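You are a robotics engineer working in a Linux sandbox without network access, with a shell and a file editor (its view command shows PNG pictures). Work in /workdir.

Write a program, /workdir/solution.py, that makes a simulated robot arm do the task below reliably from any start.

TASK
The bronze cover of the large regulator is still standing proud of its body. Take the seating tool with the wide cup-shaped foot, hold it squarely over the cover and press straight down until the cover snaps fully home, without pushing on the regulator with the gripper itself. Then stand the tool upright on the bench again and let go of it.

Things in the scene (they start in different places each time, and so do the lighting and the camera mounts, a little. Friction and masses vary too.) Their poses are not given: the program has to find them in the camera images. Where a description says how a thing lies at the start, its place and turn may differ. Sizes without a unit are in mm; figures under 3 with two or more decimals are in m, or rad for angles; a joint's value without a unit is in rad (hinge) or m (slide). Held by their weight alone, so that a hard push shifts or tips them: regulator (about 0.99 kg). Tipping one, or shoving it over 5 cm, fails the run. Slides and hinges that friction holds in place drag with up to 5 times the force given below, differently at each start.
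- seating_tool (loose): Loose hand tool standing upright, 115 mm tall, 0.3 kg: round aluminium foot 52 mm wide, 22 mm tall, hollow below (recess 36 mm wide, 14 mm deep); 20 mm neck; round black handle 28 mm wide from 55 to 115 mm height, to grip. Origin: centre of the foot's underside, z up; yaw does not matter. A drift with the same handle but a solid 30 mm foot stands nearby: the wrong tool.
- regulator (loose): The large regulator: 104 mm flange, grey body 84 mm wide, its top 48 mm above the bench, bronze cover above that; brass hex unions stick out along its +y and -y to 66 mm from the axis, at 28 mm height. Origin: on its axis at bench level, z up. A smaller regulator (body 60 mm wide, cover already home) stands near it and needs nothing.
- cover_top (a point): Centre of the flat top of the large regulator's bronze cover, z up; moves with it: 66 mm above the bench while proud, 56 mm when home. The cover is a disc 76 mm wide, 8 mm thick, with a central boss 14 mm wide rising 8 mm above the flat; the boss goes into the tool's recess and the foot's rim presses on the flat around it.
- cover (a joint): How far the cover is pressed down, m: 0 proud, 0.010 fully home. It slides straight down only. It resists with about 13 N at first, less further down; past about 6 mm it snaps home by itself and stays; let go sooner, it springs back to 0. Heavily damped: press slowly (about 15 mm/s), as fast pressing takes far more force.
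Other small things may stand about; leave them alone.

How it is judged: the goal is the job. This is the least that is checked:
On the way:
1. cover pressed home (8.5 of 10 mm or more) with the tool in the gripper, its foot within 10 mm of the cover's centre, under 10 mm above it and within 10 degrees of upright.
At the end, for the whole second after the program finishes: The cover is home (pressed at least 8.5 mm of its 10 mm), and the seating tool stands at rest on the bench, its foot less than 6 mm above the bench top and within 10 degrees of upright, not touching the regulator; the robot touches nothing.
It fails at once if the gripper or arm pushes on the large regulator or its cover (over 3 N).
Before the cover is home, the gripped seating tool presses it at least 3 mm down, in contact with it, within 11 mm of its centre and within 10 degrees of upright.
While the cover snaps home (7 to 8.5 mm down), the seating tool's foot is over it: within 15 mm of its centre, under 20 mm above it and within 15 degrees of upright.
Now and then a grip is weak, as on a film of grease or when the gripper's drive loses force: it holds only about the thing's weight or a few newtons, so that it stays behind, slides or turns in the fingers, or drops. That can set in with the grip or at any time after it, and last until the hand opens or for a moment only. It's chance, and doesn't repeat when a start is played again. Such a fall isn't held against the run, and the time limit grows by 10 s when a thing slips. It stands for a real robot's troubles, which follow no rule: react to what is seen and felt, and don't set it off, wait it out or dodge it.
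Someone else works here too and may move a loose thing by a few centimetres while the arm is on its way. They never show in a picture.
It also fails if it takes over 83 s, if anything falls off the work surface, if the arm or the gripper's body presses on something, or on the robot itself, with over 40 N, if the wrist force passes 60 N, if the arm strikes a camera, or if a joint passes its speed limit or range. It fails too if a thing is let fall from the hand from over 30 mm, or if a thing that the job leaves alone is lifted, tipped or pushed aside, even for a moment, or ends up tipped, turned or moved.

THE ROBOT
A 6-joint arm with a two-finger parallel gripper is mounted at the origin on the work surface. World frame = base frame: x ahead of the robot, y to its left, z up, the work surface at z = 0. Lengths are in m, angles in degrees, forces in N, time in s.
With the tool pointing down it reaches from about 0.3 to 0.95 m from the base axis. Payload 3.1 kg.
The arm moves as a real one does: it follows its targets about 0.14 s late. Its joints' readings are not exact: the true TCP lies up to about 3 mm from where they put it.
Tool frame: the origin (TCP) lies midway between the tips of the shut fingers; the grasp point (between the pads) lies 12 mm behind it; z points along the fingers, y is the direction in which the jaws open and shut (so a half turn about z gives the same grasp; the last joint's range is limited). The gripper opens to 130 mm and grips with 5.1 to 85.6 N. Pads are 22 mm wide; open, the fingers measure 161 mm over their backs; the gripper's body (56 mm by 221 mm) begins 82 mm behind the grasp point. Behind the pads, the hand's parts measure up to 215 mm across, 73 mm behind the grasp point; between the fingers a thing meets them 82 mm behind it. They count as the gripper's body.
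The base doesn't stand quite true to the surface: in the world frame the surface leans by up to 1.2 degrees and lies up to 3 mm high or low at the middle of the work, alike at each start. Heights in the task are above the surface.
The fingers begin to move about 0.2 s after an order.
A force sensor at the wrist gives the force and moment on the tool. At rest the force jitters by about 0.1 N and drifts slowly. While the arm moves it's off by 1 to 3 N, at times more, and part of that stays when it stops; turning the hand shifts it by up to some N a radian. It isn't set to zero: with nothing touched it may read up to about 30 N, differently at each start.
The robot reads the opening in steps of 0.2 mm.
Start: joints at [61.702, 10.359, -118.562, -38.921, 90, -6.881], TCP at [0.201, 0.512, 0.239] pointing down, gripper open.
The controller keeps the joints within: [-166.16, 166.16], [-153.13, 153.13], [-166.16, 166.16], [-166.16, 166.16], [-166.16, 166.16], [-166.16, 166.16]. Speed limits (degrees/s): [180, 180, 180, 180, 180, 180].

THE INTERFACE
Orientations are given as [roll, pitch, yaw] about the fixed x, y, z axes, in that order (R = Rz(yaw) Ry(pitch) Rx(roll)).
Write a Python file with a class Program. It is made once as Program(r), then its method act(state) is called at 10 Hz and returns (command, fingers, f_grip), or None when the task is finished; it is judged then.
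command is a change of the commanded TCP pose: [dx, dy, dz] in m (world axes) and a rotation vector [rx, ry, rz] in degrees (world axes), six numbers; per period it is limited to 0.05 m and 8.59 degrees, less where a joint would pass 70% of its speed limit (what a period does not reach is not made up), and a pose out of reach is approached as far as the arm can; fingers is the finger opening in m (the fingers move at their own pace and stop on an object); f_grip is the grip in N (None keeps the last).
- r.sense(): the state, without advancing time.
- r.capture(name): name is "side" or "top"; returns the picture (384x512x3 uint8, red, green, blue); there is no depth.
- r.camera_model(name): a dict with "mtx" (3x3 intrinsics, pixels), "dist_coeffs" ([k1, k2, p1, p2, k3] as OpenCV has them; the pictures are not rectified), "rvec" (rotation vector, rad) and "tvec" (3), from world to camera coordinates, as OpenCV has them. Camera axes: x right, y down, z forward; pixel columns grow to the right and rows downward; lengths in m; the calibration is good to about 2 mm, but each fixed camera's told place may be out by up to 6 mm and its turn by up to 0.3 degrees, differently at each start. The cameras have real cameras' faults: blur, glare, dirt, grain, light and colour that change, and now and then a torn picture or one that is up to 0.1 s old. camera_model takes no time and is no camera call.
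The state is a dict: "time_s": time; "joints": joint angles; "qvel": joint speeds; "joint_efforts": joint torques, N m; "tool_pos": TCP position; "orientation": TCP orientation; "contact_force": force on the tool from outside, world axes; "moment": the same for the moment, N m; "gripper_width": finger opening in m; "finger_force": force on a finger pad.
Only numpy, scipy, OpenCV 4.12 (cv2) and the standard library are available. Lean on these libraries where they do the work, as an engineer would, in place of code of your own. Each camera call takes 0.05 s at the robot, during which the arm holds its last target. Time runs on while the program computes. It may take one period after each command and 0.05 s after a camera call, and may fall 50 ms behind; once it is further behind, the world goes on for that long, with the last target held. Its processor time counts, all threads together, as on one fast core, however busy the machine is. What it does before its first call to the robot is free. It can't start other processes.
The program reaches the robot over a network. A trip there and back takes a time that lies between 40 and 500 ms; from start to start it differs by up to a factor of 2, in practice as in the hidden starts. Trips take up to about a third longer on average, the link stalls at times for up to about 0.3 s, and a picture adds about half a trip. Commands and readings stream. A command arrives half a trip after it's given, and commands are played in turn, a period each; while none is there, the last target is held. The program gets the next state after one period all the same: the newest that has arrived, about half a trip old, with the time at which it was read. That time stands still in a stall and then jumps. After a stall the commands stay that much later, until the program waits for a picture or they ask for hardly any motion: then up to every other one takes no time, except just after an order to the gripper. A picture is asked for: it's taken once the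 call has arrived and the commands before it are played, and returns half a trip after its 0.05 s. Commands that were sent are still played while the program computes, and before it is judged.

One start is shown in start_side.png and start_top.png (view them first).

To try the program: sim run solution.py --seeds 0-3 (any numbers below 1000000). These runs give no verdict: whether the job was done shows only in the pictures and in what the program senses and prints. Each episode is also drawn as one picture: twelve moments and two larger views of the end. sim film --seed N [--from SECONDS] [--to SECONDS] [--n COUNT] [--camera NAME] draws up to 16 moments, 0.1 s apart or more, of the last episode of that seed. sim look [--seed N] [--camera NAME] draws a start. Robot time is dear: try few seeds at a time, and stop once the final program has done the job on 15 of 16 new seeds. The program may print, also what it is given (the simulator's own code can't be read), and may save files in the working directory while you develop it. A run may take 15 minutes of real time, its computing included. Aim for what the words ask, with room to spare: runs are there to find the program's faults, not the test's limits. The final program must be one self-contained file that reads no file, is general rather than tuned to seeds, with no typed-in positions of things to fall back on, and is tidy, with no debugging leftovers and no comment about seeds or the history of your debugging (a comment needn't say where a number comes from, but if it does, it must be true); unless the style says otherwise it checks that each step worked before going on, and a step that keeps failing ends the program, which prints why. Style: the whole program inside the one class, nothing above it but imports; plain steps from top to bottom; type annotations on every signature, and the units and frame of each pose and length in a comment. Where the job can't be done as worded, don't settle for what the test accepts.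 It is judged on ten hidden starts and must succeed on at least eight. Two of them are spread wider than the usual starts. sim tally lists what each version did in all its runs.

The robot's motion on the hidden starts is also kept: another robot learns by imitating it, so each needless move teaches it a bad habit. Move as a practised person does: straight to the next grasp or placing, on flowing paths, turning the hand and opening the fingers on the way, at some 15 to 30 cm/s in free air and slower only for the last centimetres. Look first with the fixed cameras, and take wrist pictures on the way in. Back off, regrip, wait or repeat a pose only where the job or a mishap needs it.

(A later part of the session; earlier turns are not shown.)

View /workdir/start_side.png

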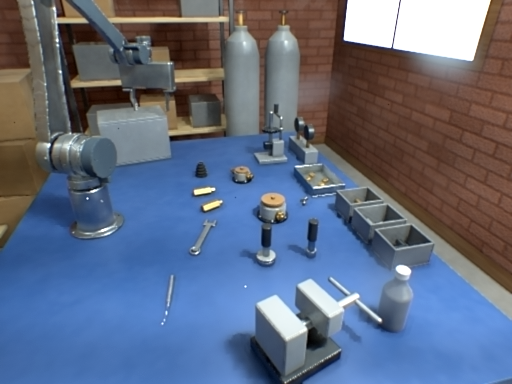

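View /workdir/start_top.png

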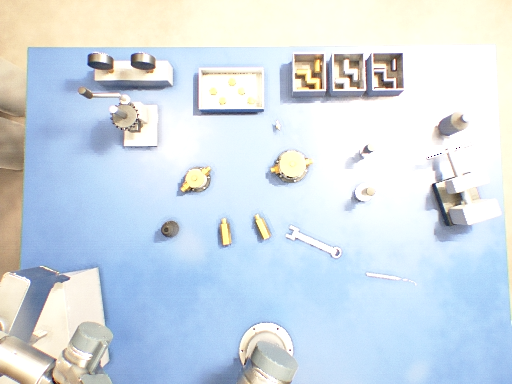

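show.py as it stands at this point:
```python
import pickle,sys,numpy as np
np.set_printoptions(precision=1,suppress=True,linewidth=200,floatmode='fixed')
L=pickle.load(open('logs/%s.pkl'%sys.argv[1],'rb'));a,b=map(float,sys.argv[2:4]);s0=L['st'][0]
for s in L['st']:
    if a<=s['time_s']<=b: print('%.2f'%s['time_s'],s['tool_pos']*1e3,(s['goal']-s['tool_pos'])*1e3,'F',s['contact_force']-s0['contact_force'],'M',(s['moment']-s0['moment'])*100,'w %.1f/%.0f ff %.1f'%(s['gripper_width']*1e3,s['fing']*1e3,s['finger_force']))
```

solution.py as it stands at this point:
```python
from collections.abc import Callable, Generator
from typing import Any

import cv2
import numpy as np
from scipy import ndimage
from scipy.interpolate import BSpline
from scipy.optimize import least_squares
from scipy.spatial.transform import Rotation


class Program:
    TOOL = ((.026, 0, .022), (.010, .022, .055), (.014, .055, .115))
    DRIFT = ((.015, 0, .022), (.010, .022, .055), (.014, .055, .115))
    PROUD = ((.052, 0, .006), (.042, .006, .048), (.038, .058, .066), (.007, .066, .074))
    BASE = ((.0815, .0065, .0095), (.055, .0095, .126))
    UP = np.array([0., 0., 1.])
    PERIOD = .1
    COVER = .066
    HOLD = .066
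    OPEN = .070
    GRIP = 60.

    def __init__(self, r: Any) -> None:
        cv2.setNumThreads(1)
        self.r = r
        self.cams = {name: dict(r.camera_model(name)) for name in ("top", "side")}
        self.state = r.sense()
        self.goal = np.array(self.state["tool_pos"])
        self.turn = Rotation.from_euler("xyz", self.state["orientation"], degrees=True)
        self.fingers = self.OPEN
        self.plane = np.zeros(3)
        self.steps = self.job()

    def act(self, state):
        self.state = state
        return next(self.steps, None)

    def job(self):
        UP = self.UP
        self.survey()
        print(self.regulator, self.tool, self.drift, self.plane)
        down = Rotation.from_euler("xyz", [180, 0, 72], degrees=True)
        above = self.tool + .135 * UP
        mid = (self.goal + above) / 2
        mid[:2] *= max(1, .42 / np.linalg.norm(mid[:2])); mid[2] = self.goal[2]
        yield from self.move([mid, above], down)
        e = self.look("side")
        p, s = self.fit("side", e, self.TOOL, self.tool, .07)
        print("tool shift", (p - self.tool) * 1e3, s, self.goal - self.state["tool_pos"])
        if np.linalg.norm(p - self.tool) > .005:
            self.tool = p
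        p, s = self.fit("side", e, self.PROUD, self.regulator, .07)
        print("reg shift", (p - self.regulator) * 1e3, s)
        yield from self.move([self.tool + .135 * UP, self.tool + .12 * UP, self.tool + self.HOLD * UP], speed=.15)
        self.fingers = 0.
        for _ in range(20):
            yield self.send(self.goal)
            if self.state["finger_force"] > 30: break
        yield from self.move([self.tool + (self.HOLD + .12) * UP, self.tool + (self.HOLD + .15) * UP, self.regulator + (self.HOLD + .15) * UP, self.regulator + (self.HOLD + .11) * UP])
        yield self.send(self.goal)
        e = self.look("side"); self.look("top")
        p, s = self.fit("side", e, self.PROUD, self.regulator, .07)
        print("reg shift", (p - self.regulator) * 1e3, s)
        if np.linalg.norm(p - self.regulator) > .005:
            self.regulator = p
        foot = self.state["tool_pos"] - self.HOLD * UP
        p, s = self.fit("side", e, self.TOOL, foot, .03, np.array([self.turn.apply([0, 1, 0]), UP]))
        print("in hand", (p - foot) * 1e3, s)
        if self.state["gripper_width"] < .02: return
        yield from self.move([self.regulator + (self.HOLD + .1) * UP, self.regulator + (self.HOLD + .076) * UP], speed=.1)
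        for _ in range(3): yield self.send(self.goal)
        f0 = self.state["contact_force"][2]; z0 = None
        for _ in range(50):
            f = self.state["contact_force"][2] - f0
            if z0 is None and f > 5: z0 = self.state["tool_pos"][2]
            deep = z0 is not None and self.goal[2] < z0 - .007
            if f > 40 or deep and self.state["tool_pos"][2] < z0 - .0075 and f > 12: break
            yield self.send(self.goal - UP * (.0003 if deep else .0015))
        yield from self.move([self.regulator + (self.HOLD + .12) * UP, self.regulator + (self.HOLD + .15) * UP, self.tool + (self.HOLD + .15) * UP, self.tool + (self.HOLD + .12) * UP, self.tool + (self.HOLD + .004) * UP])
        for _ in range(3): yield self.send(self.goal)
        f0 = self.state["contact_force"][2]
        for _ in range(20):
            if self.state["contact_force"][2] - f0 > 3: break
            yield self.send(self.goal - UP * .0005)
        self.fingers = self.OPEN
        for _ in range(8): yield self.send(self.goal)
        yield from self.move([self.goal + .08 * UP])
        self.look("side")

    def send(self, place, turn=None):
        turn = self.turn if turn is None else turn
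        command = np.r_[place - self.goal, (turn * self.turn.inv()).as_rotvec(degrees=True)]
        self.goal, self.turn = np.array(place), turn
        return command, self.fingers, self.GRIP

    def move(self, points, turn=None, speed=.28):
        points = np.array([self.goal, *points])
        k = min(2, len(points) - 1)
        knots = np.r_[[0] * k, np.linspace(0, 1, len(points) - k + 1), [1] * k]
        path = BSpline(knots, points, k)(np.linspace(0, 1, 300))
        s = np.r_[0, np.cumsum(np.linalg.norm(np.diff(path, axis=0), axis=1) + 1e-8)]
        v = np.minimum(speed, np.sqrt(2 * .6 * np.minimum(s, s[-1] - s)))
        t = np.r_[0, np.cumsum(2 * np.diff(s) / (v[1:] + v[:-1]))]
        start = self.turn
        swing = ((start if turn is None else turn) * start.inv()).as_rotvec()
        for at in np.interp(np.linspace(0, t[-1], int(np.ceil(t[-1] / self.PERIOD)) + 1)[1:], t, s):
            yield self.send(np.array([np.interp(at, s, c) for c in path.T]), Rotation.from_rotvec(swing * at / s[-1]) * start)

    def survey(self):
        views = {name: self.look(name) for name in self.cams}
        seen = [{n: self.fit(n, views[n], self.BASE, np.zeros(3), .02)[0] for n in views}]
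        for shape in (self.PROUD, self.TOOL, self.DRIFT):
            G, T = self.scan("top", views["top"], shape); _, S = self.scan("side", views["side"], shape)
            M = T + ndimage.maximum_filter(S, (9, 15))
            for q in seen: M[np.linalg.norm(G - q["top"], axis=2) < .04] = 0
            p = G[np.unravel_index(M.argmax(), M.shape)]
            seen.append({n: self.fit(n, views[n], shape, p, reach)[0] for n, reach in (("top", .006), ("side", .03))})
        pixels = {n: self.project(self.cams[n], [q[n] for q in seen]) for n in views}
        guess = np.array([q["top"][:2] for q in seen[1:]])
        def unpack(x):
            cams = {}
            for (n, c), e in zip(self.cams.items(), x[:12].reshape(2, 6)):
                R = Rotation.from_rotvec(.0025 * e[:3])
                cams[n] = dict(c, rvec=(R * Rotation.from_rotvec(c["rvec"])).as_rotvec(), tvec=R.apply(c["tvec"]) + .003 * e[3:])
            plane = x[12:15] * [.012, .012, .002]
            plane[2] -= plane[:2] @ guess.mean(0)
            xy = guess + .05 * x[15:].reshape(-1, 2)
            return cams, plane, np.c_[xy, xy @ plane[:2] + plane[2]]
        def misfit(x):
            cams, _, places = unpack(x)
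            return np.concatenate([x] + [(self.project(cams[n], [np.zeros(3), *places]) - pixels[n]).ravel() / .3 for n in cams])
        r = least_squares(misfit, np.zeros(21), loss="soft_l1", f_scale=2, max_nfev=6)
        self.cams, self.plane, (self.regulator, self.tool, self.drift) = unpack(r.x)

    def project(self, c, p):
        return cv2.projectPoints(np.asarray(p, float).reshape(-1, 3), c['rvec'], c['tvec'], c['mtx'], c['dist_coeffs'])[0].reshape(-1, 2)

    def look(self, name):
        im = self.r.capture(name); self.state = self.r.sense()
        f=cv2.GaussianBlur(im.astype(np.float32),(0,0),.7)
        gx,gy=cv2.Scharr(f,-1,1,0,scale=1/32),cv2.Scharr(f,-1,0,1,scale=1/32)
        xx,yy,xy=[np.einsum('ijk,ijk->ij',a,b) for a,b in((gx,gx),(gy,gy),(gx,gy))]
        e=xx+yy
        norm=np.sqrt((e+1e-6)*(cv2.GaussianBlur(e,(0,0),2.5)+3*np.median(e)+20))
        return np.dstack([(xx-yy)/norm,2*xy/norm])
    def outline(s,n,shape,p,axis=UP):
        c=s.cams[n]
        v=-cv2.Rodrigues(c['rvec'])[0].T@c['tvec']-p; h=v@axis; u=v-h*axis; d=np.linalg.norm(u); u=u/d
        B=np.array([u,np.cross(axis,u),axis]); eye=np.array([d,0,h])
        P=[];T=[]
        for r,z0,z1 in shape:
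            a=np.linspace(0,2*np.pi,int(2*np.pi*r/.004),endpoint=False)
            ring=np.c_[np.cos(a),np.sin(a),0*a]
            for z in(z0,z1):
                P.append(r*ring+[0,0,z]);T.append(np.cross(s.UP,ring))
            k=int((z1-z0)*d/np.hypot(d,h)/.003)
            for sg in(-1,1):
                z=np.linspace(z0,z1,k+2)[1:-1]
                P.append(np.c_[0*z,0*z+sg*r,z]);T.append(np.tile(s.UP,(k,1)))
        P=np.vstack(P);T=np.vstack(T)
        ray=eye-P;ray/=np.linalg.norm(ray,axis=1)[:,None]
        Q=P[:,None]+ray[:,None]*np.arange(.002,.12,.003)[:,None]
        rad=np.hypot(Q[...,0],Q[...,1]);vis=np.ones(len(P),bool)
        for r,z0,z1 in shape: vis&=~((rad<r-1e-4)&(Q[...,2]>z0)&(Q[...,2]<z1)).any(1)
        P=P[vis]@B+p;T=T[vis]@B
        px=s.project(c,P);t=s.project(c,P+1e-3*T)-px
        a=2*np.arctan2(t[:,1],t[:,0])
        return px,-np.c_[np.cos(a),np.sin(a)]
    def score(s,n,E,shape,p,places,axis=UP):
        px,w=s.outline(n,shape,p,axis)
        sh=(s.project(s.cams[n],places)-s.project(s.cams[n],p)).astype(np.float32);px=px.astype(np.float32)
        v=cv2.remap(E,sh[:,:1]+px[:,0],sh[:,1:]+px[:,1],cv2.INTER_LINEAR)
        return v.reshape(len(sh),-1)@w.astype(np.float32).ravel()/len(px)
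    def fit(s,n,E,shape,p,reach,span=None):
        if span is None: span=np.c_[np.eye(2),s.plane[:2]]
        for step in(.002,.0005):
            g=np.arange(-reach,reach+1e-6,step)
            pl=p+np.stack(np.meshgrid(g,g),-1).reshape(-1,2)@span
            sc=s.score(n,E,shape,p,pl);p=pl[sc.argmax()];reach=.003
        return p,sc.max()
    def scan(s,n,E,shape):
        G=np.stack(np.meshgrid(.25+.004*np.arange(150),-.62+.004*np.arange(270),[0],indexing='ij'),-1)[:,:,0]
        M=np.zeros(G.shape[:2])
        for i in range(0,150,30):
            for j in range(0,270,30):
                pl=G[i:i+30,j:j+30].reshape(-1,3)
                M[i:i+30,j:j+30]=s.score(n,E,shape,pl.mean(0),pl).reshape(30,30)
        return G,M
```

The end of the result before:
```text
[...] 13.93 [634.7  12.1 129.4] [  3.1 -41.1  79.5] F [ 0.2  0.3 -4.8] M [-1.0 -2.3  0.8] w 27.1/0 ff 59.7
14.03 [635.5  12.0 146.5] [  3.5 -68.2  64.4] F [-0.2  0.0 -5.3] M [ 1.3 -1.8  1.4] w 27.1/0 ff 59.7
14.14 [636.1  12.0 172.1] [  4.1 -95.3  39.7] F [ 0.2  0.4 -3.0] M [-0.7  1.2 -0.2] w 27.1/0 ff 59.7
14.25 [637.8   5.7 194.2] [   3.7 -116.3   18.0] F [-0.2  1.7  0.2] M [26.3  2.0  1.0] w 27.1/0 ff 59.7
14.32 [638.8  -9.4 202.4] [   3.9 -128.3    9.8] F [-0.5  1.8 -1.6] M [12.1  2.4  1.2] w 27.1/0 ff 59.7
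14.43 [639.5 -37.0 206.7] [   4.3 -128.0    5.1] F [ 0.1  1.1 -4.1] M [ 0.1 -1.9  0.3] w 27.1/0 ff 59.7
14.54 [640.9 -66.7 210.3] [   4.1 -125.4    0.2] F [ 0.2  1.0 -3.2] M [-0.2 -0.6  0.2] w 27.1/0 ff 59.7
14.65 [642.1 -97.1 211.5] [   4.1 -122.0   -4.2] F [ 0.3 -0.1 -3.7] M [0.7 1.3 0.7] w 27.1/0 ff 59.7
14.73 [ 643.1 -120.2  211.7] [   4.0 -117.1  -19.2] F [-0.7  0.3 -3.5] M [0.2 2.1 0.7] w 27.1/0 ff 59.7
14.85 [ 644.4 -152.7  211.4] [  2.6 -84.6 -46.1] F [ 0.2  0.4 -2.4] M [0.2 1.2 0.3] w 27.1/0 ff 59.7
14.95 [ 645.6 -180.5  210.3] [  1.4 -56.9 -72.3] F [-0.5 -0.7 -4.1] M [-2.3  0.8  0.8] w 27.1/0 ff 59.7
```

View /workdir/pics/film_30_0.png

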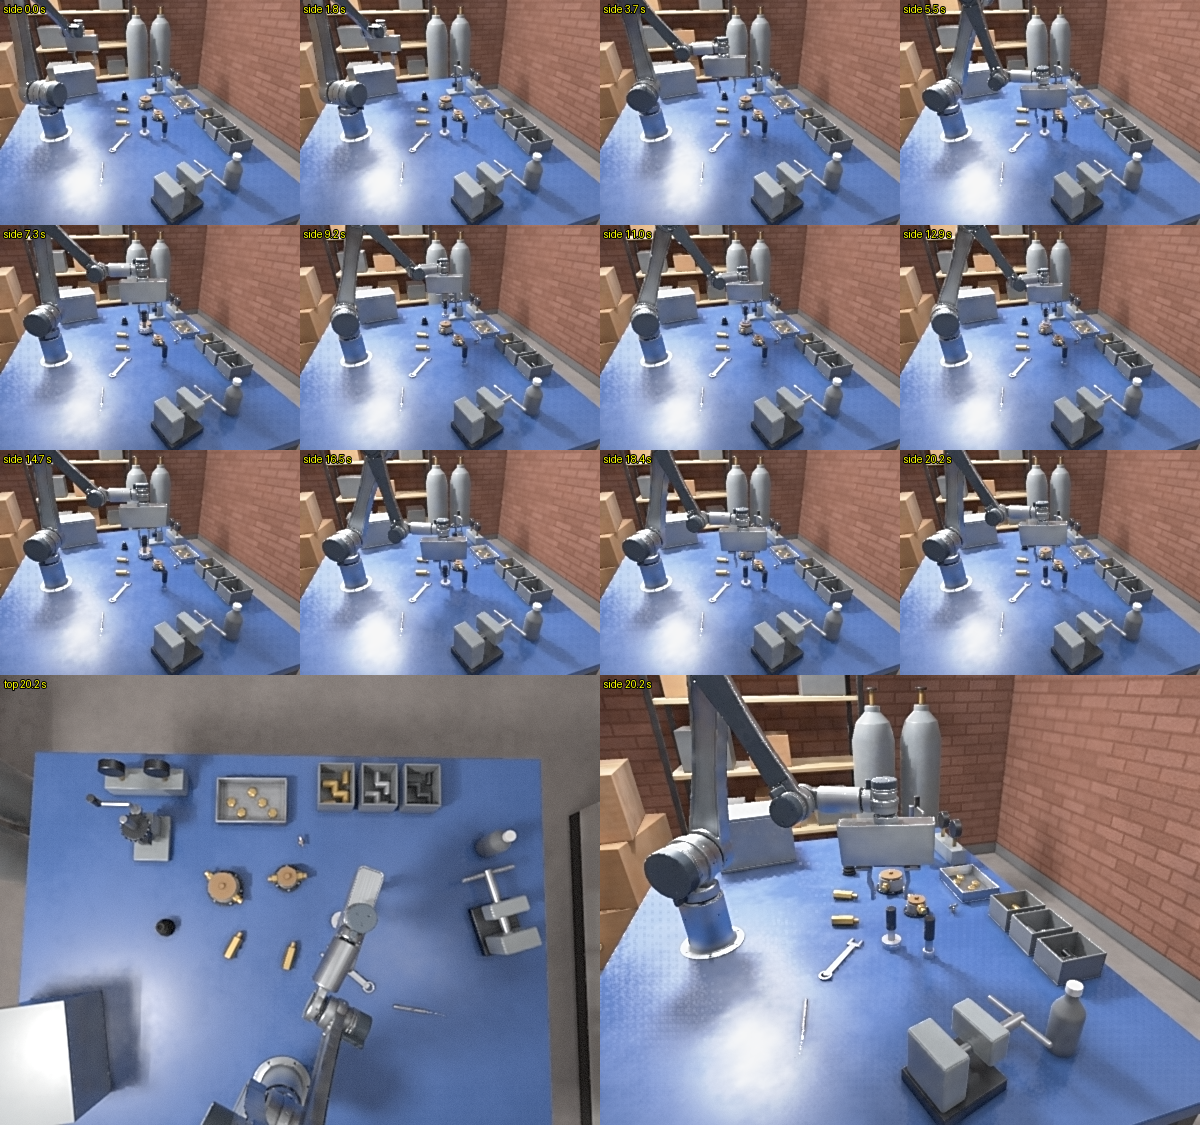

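```bash
cd /workdir; cat > plot.py <<'E'
import pickle,sys,glob,os,numpy as np,cv2
F=sorted(glob.glob('logs/*'))[-int(sys.argv[1]):];rows=[]
for f in F:
    L=pickle.load(open(f,'rb'));S=L['st'];im=np.full((160,1000,3),255,np.uint8)
    t=np.array([s['time_s'] for s in S]);k=990/max(22,t[-1])
    for x in range(0,90,5): cv2.line(im,(int(x*k),0),(int(x*k),160),(220,220,220))
    cv2.line(im,(0,130),(1000,130),(200,200,200))
    for fn,c in((lambda s:s['tool_pos'][2]*500,(0,0,0)),(lambda s:(s['contact_force'][2]-S[0]['contact_force'][2])*5,(0,0,255)),(lambda s:s['gripper_width']*1000,(255,0,0)),(lambda s:s['finger_force'],(0,160,0))):
        cv2.polylines(im,[np.c_[t*k,[130-fn(s) for s in S]].astype(np.int32)],False,c)
    cv2.putText(im,f[5:-4],(5,152),0,.5,(0,0,0))
    T=[]
    for n,s,p in [x for x in L['im'][2:] if x[0]=='side'][-4:]:
        c=L['cams'][n];q=cv2.projectPoints(s['tool_pos'][None]-[0,0,.075],c['rvec'],c['tvec'],c['mtx'],c['dist_coeffs'])[0].ravel()
        T.append(cv2.resize(cv2.getRectSubPix(p,(80,80),tuple(map(float,q.round()+.5))),None,fx=2,fy=2,interpolation=cv2.INTER_CUBIC)[...,::-1])
    rows.append(np.hstack([im]+T+[np.zeros((160,160,3),np.uint8)]*(4-len(T))))
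cv2.imwrite('m.png',np.vstack(rows))
E
sim run dev.py --seeds 2-13 | grep -v drawn; python3 plot.py 12
```

View /workdir/m.png

```text
seed 2: ran (21.48 s, 0.62 s of it while the program computed)
  peaks (forces smoothed over 0.04 s; joint_speed as a share of its limit): {'wrist_N': 13.69, 'joint_speed': 0.23}; upsets: ['seating_tool was moved 19 mm at 4.5 s']
  printed:
    LOG /workdir/logs/88232944.pkl
    [ 0.6332  0.1427 -0.0028] [ 0.5752 -0.2904  0.0018] [ 0.4624 -0.2917  0.0026] [-0.0075 -0.0095  0.0033]
    tool shift [ 15.5    -10.5     -0.0165] 0.9150239 [-0.0001 -0.     -0.0013]
    reg shift [-9.    -5.     0.115] 0.3481015
    reg shift [-0.5   -1.5    0.018] 0.5326168
    in hand [-0.4755  0.1545  3.    ] 0.44462627
seed 3: ran (19.82 s, 0.63 s of it while the program computed)
  peaks (forces smoothed over 0.04 s; joint_speed as a share of its limit): {'wrist_N': 12.1, 'joint_speed': 0.28}; upsets: ['seating_tool was moved 25 mm at 4.1 s']
  printed:
    LOG /workdir/logs/88232943.pkl
    [ 0.5834 -0.1418 -0.0016] [ 0.4561 -0.3465  0.002 ] [ 0.5922 -0.2874 -0.0003] [-0.0125 -0.0101  0.0042]
    tool shift [-12.5     21.5     -0.0606] 0.93269265 [-0.0007 -0.0009 -0.0012]
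    reg shift [ 0.5     2.     -0.0264] 0.52331084
    reg shift [-0.5    -0.5     0.0113] 0.6204144
    in hand [ 0.4755 -0.1545  2.5   ] 0.79792947
seed 4: ran (21.31 s, 0.65 s of it while the program computed)
  peaks (forces smoothed over 0.04 s; joint_speed as a share of its limit): {'wrist_N': 12.19, 'joint_speed': 0.22}
  printed:
    LOG /workdir/logs/88233210.pkl
    [ 0.5802  0.0938 -0.0033] [ 0.5956 -0.3023 -0.0021] [ 0.4455 -0.2174 -0.0009] [-0.0101 -0.0033  0.0029]
    tool shift [-0.5    -0.5     0.0067] 0.8473096 [-0.0005 -0.0005 -0.0011]
    reg shift [-2.     -5.      0.0368] 0.62303925
    reg shift [-1.     -3.5     0.0217] 0.7048222
    in hand [ 0.  -0.   5.5] 0.35092333
seed 5: ran (19.18 s, 0.62 s of it while the program computed)
  peaks (forces smoothed over 0.04 s; joint_speed as a share of its limit): {'wrist_N': 18.38, 'joint_speed': 0.35}
  printed:
    LOG /workdir/logs/88233021.pkl
    [ 0.4418 -0.032   0.0004] [ 0.4186 -0.1967  0.0024] [ 0.6453 -0.251   0.0004] [-0.0114 -0.0106  0.0051]
    tool shift [ 0.      1.     -0.0106] 0.71672875 [-0.0004 -0.0008 -0.0011]
    reg shift [-0.5   -0.5    0.011] 0.5093753
    reg shift [-0.5    -2.5     0.0322] 0.6245976
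    in hand [ 0.4755 -0.1545  3.5   ] 0.75606006
seed 6: ran (21.97 s, 0.6 s of it while the program computed)
  peaks (forces smoothed over 0.04 s; joint_speed as a share of its limit): {'wrist_N': 12.76, 'joint_speed': 0.24}
  printed:
    LOG /workdir/logs/88264704.pkl
    [ 0.4697  0.251  -0.003 ] [ 0.5771 -0.2929  0.0012] [ 0.394  -0.351   0.0023] [-0.0033 -0.0082  0.0007]
    tool shift [-0.5    -1.      0.0099] 0.77348024 [ 0.0001 -0.0002 -0.0014]
    reg shift [ 0.5     0.     -0.0017] 0.7181879
    reg shift [ 0.5     0.5    -0.0058] 0.69443315
    in hand [-1.9021  0.618   4.    ] 0.5083525
seed 7: ran (20.62 s, 0.63 s of it while the program computed)
  peaks (forces smoothed over 0.04 s; joint_speed as a share of its limit): {'wrist_N': 16.43, 'joint_speed': 0.28}
  printed:
    LOG /workdir/logs/88265274.pkl
    [ 0.4683 -0.0934 -0.0016] [ 0.4087 -0.4233  0.0014] [ 0.5659 -0.2689 -0.0005] [-0.0035 -0.0086 -0.0008]
    tool shift [ 0.  0. -0.] 0.90322286 [-0.0003 -0.0013 -0.0013]
    reg shift [  5.     -10.5      0.0724] 0.2788436
    reg shift [-1.     -1.5     0.0163] 0.71133405
    in hand [ 0. -0.  3.] 0.72522044
seed 8: ran (23.0 s, 0.63 s of it while the program computed)
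  peaks (forces smoothed over 0.04 s; joint_speed as a share of its limit): {'wrist_N': 14.19, 'joint_speed': 0.32}; upsets: ['seating_tool was moved 16 mm at 4.6 s']
  printed:
    LOG /workdir/logs/88268344.pkl
    [ 0.4474  0.3282 -0.0028] [ 0.4315 -0.2631 -0.0004] [ 0.5807 -0.2328 -0.0026] [-0.0144 -0.0037  0.0049]
    tool shift [ 9.     14.     -0.1819] 0.8294526 [-0.001  -0.0005 -0.0008]
    reg shift [34.5    63.     -0.7322] 0.15306489
    reg shift [-0.5     1.      0.0035] 0.7907226
    in hand [-0.4755  0.1545  5.    ] 0.3815717
seed 9: ran (21.04 s, 0.62 s of it while the program computed)
  peaks (forces smoothed over 0.04 s; joint_speed as a share of its limit): {'wrist_N': 15.82, 'joint_speed': 0.27}; upsets: ['seating_tool was moved 22 mm at 4.8 s']
  printed:
    LOG /workdir/logs/88269580.pkl
    [ 0.5033 -0.1022 -0.0012] [ 0.4981 -0.3237  0.0008] [ 0.412  -0.2666  0.0008] [-0.0054 -0.0093  0.0005]
    tool shift [-19.     -11.       0.2043] 0.9216907 [-0.0007 -0.0003 -0.001 ]
    reg shift [-0.5     0.      0.0027] 0.3631803
    reg shift [ 0.5    -2.5     0.0205] 0.4676923
    in hand [ 0. -0.  3.] 0.72204596
seed 10: ran (23.68 s, 0.62 s of it while the program computed)
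  peaks (forces smoothed over 0.04 s; joint_speed as a share of its limit): {'wrist_N': 11.37, 'joint_speed': 0.26}
  printed:
    LOG /workdir/logs/88297039.pkl
    [ 0.6504  0.2282 -0.003 ] [ 0.514  -0.3098  0.0013] [ 0.4806 -0.2102  0.0008] [-0.0058 -0.0064  0.0023]
    tool shift [-0.5    -1.      0.0093] 0.89374757 [-0.0002 -0.0014 -0.0011]
    reg shift [  8.     -73.       0.4207] 0.17420708
    reg shift [-1.     -1.5     0.0154] 0.57629645
    in hand [-2.8532  0.9271  1.5   ] 0.51662415
seed 11: ran (21.42 s, 0.58 s of it while the program computed)
  peaks (forces smoothed over 0.04 s; joint_speed as a share of its limit): {'wrist_N': 13.07, 'joint_speed': 0.27}
  printed:
    LOG /workdir/logs/88297517.pkl
    [ 0.6298  0.106  -0.0032] [ 0.499  -0.2841  0.0012] [ 0.4102 -0.2737  0.0021] [-0.0112 -0.0075  0.0046]
    tool shift [-0.5    -1.      0.0131] 0.8166932 [-0.0012 -0.0008 -0.0012]
    reg shift [-2.     -2.      0.0373] 0.43146464
    reg shift [-1.     -3.      0.0336] 0.7298997
    in hand [-0.4755  0.1545  6.    ] 0.38687235
seed 12: ran (21.54 s, 0.59 s of it while the program computed)
  peaks (forces smoothed over 0.04 s; joint_speed as a share of its limit): {'wrist_N': 13.28, 'joint_speed': 0.29}
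  printed:
    LOG /workdir/logs/88300185.pkl
    [ 0.467  -0.0654 -0.0008] [ 0.5178 -0.454   0.0007] [ 0.5467 -0.2618 -0.0001] [ 0.0003 -0.0039 -0.0012]
    tool shift [ 0.5     1.     -0.0037] 0.5291139 [ 0.     -0.0008 -0.0013]
    reg shift [-1.5    -1.      0.0034] 0.5704962
    reg shift [-0.5    -2.5     0.0096] 0.8312867
    in hand [-0.9511  0.309   4.5   ] 0.65978014
seed 13: ran (20.88 s, 0.57 s of it while the program computed)
  peaks (forces smoothed over 0.04 s; joint_speed as a share of its limit): {'wrist_N': 11.64, 'joint_speed': 0.24}; upsets: ['seating_tool was moved 32 mm at 4.1 s']
  printed:
    LOG /workdir/logs/88304622.pkl
    [ 0.6389  0.0038 -0.0057] [ 0.5179 -0.3547  0.0012] [ 0.5938 -0.2575 -0.0009] [-0.0053 -0.0174 -0.0022]
    tool shift [-17.5    -27.       0.5639] 1.0072687 [ 0.0002 -0.0008 -0.0015]
    reg shift [ 0.5    -8.      0.1368] 0.3684162
    reg shift [-0.5    -2.      0.0375] 0.7432806
    in hand [ 0.9511 -0.309   3.5   ] 0.70483714
12 run
```

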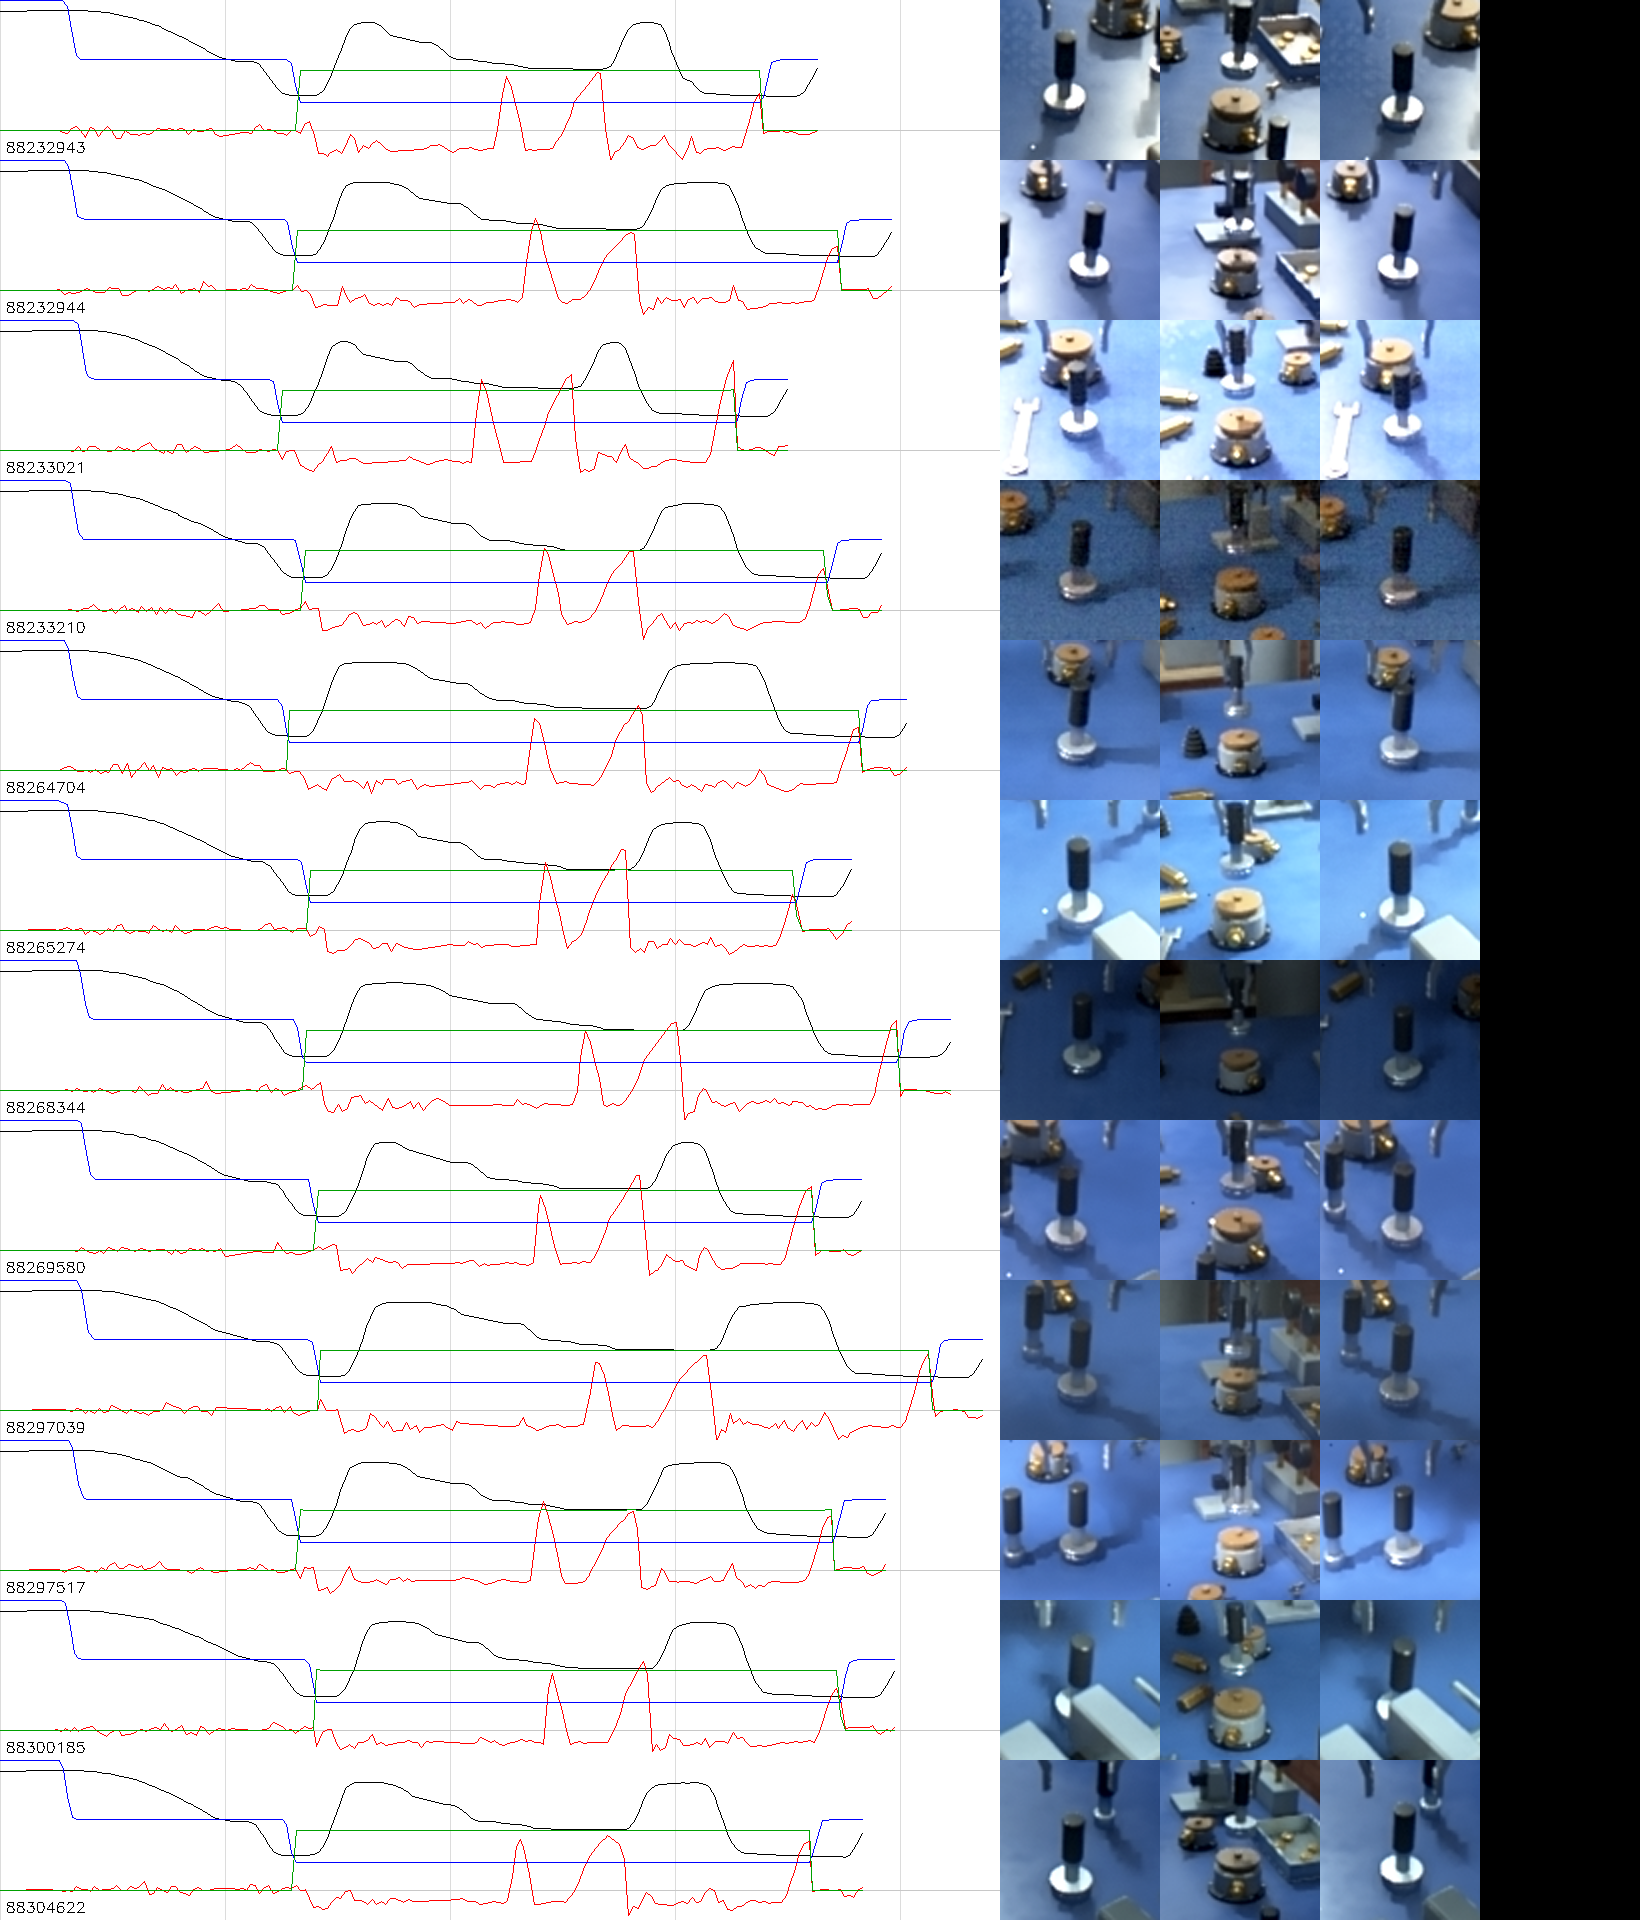

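```bash
cd /workdir; cat > t4.py <<'E'
import pickle,glob,numpy as np,cv2
mv={'88232944':4.5,'88232943':4.1,'88268344':4.6,'88269580':4.8,'88304622':4.1}
for f in sorted(glob.glob('logs/*')):
    L=pickle.load(open(f,'rb'));S=L['st'];i=[s['fing'] for s in S].index(0)
    e=np.mean([s['contact_force'][2] for s in S[i:i+3]]);g=next(s for s in S if s['finger_force']>30)
    c=next(s for s in S[i+20:] if s['contact_force'][2]-e>3);j=[id(s) for s in S].index(id(c))
    o='%s contact-exp %.1f hang %.1f'%(f,(c['tool_pos'][2]-L['reg'][2]-.132)*1e3,np.mean([s['contact_force'][2] for s in S[j-6:j-2]])-e)
    if f[5:-4] in mv:
        s=min(S,key=lambda s:abs(s['time_s']-mv[f[5:-4]]));o+=' moved at %s; look t %.1f'%((s['tool_pos']-g['tool_pos']).round(3),L['im'][2][1]['time_s'])
    print(o)
for k,f in enumerate(sorted(glob.glob('data/*'))):
    d=pickle.load(open(f,'rb'))
    for n,I in d['im'].items():
        a,b=[x.mean(2) for x in I[:2]]
        sh=np.array([cv2.phaseCorrelate(cv2.GaussianBlur(a[y:y+48],(0,0),1),cv2.GaussianBlur(b[y:y+48],(0,0),1))[0][0] for y in range(0,384,48)])
        if abs(sh).max()>.4: print(k,n,sh.round(1))
E
python3 t4.py
python3 - <<'E'
s=open('/workdir/solution.py').read()
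s=s.replace("GRIP = 60.","GRIP = 12.").replace('> 30: break','> 8: break')
a=s.index("        yield from self.move([self.tool + (self.HOLD + .12)");b=s.index("    def send")
s=s[:a]+'''        f0=self.state["contact_force"][2];o=[]
        for _ in range(22):
            yield self.send(self.goal-UP*.0006);o.append(round(float(self.state["contact_force"][2]-f0),1))
        print(o,self.state["finger_force"],self.state["gripper_width"])
'''+s[b:]
open('/workdir/fric.py','w').write(s)
E
sim run fric.py --seeds 14-17 | grep -E "peaks|\[-?0.[0-9],"
```

```text
logs/88095985.pkl contact-exp 0.1 hang -2.8
logs/88095991.pkl contact-exp 1.6 hang -3.6
logs/88232943.pkl contact-exp 1.7 hang -3.4 moved at [-0.026  0.207  0.115]; look t 5.2
logs/88232944.pkl contact-exp 2.9 hang -1.6 moved at [-0.055  0.098  0.091]; look t 5.1
logs/88233021.pkl contact-exp 1.6 hang -2.3
logs/88233210.pkl contact-exp 0.4 hang -2.3
logs/88264704.pkl contact-exp 4.0 hang -2.3
logs/88265274.pkl contact-exp 1.4 hang -3.2
logs/88268344.pkl contact-exp 0.8 hang -2.6 moved at [-0.025  0.1    0.096]; look t 5.3
logs/88269580.pkl contact-exp 1.6 hang -2.1 moved at [-0.008  0.119  0.093]; look t 5.5
logs/88297039.pkl contact-exp 1.1 hang -3.0
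logs/88297517.pkl contact-exp 1.9 hang -2.0
logs/88300185.pkl contact-exp 1.0 hang -2.0
logs/88304622.pkl contact-exp 4.8 hang -2.5 moved at [-0.038  0.227  0.109]; look t 5.1
13 top [-0.6 -0.1 -0.   0.   0.   0.   0.  -0. ]
  peaks (forces smoothed over 0.04 s; joint_speed as a share of its limit): {'wrist_N': 29.36, 'joint_speed': 0.24}
    [-0.1, 0.5, 2.4, 9.7, 13.8, 16.8, 21.0, 24.6, 26.8, 27.3, 27.1, 27.2, 27.3, 27.4, 26.8, 26.8, 27.5, 27.8, 27.3, 27.8, 26.4, 27.6] 12.135232745058602 0.02784
  peaks (forces smoothed over 0.04 s; joint_speed as a share of its limit): {'wrist_N': 25.44, 'joint_speed': 0.23}
  peaks (forces smoothed over 0.04 s; joint_speed as a share of its limit): {'wrist_N': 60.59, 'joint_speed': 0.22}; upsets: ['seating_tool was moved 20 mm at 4.2 s']
  peaks (forces smoothed over 0.04 s; joint_speed as a share of its limit): {'wrist_N': 23.51, 'joint_speed': 0.24}
```

```bash
cd /workdir; cat fric.py wrap.txt > dev.py; sim run dev.py --seeds 16; f=$(ls logs | tail -1); python3 show.py ${f%.pkl} 4 12; sim film --seed 16 --from 4 --to 9 --n 12 --camera side; python3 plot.py 1
```

```text
seed 16: stopped at 6.21 s: the force at the wrist passed 60 N (6.21 s, 0.56 s of it while the program computed)
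  peaks (forces smoothed over 0.04 s; joint_speed as a share of its limit): {'wrist_N': 60.94, 'joint_speed': 0.22}; upsets: ['seating_tool was moved 20 mm at 4.2 s']
  printed:
    LOG /workdir/logs/88542335.pkl
    [ 0.477  -0.0613 -0.0008] [ 0.5676 -0.2319 -0.0011] [ 0.6356 -0.2682 -0.0013] [-0.0026  0.0006  0.0005]
    tool shift [19.     -4.     -0.0515] 0.8578819 [-0.0003 -0.0002 -0.0013]
    reg shift [-0.5   -0.5    0.001] 0.8912782
seed 16 drawn, picture: /workdir/pics/film_47_16.png
1 run
4.03 [466.6 -18.3 185.8] [  59.7 -124.6  -28.7] F [-0.8  0.7 -0.3] M [ 1.1  1.2 -2.0] w 70.1/70 ff 0.0
4.14 [479.3 -44.8 180.5] [  58.4 -122.6  -29.4] F [-0.3 -0.6 -0.0] M [ 0.2  0.4 -1.2] w 70.1/70 ff 0.0
4.25 [491.9 -71.3 174.9] [  56.5 -119.2  -29.8] F [-1.2  0.5  0.8] M [ 0.9  1.2 -0.4] w 70.1/70 ff 0.0
4.36 [504.5 -97.9 169.0] [  52.4 -110.8  -28.7] F [ 0.2  0.5 -0.5] M [2.8 0.4 0.0] w 70.1/70 ff 0.0
4.46 [ 516.0 -122.4  163.3] [ 46.8 -99.2 -26.6] F [-0.9  0.2  0.9] M [ 1.4  2.8 -1.4] w 70.1/70 ff 0.0
4.56 [ 527.5 -146.9  157.5] [ 39.0 -82.5 -22.8] F [ 0.5 -0.1  0.8] M [-0.1 -1.1 -1.6] w 70.1/70 ff 0.0
4.66 [ 538.7 -171.5  151.7] [ 28.9 -60.4 -17.8] F [-1.2 -0.7  0.0] M [-0.5 -0.3 -2.4] w 70.1/70 ff 0.0
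4.76 [ 548.8 -194.5  146.6] [ 21.2 -37.9 -12.8] F [-0.0  0.4  0.0] M [ 1.5 -4.4 -1.7] w 70.1/70 ff 0.0
5.27 [ 568.8 -232.0  134.8] [ 8.4 -1.9 -1.5] F [-0.0 -0.1  0.2] M [ 0.7 -0.3 -0.7] w 70.1/70 ff 0.0
5.37 [ 569.0 -232.1  134.6] [17.6 -3.8 -7.4] F [-0.1 -0.1  0.3] M [ 0.4 -0.1 -0.9] w 70.1/70 ff 0.0
5.46 [ 569.1 -232.1  134.6] [ 17.5  -3.8 -20.8] F [-0.2  0.1  0.4] M [ 0.1  2.1 -1.8] w 70.1/70 ff 0.0
5.57 [ 570.6 -232.8  134.4] [ 16.0  -3.1 -34.2] F [-0.7  0.0  0.1] M [ 1.7  6.3 -0.9] w 70.1/70 ff 0.0
picture: /workdir/pics/part_0_16.png
```

View /workdir/pics/part_0_16.png

```bash
cd /workdir; sim run fric.py --seeds 15-15;  python3 -c "
import cv2,pickle,glob,numpy as np
z=lambda a,k=6:cv2.resize(a,None,fx=k,fy=k,interpolation=cv2.INTER_CUBIC)
a=pickle.load(open('logs/88542335.pkl','rb'))['im'][2][2];b=pickle.load(open('logs/88265274.pkl','rb'))['im'][3][2]
cv2.imwrite('m.png',np.hstack([z(a[130:260,240:360]),z(b[110:240,195:315])])[...,::-1])"
```

View /workdir/m.png

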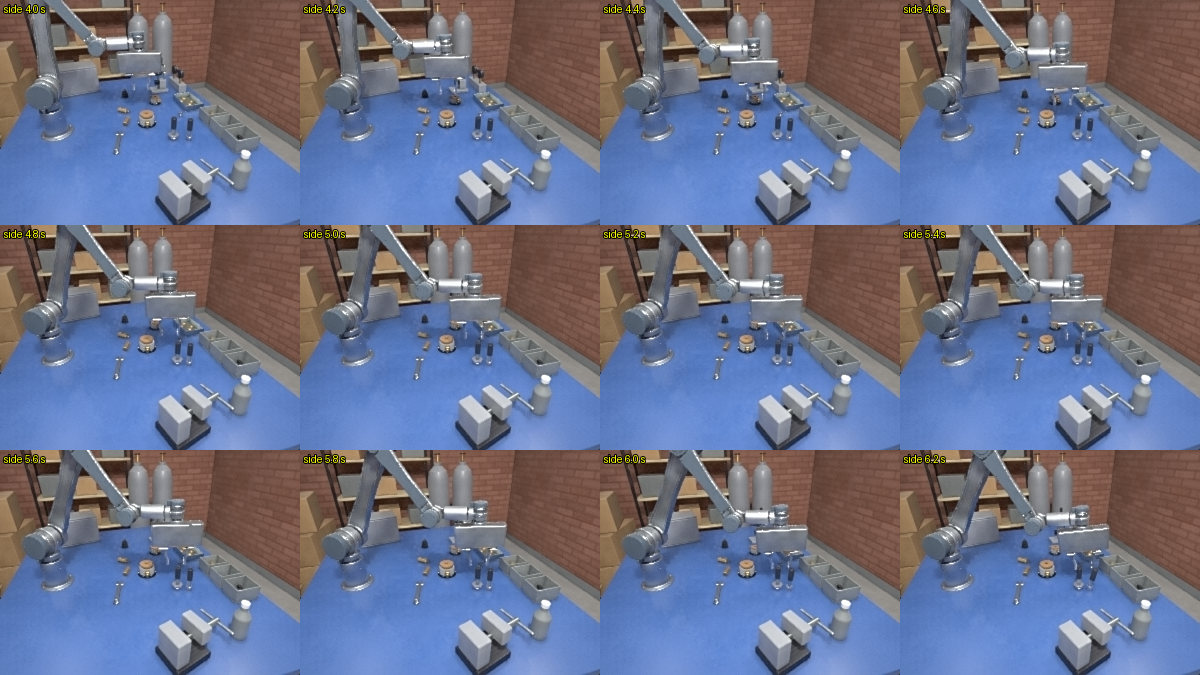

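```text
seed 15: ran (11.22 s, 0.68 s of it while the program computed)
  peaks (forces smoothed over 0.04 s; joint_speed as a share of its limit): {'wrist_N': 5.51, 'joint_speed': 0.23}
  printed:
    [ 0.55378062  0.19626321 -0.00338201] [ 5.51485434e-01 -4.11885005e-01 -3.45977241e-04] [ 0.49413361 -0.26686154 -0.00107864] [ 0.00014968 -0.00499282 -0.00248499]
    tool shift [-0.5         0.5        -0.00257125] 0.76226103 [-2.19083897e-05  7.95706186e-05 -1.22030349e-03]
    reg shift [-1.          1.5        -0.00763891] 0.6552041
    [2.8, 3.7, 3.6, 4.1, 4.3, 4.3, 3.9, 4.1, 4.3, 4.2, 4.2, 4.1, 4.2, 4.1, 4.1, 4.0, 4.2, 4.1, 4.3, 4.3, 4.1, 4.2] 12.001718100373182 0.02784
seed 15 drawn, picture: /workdir/pics/film_48_15.png
1 run
```

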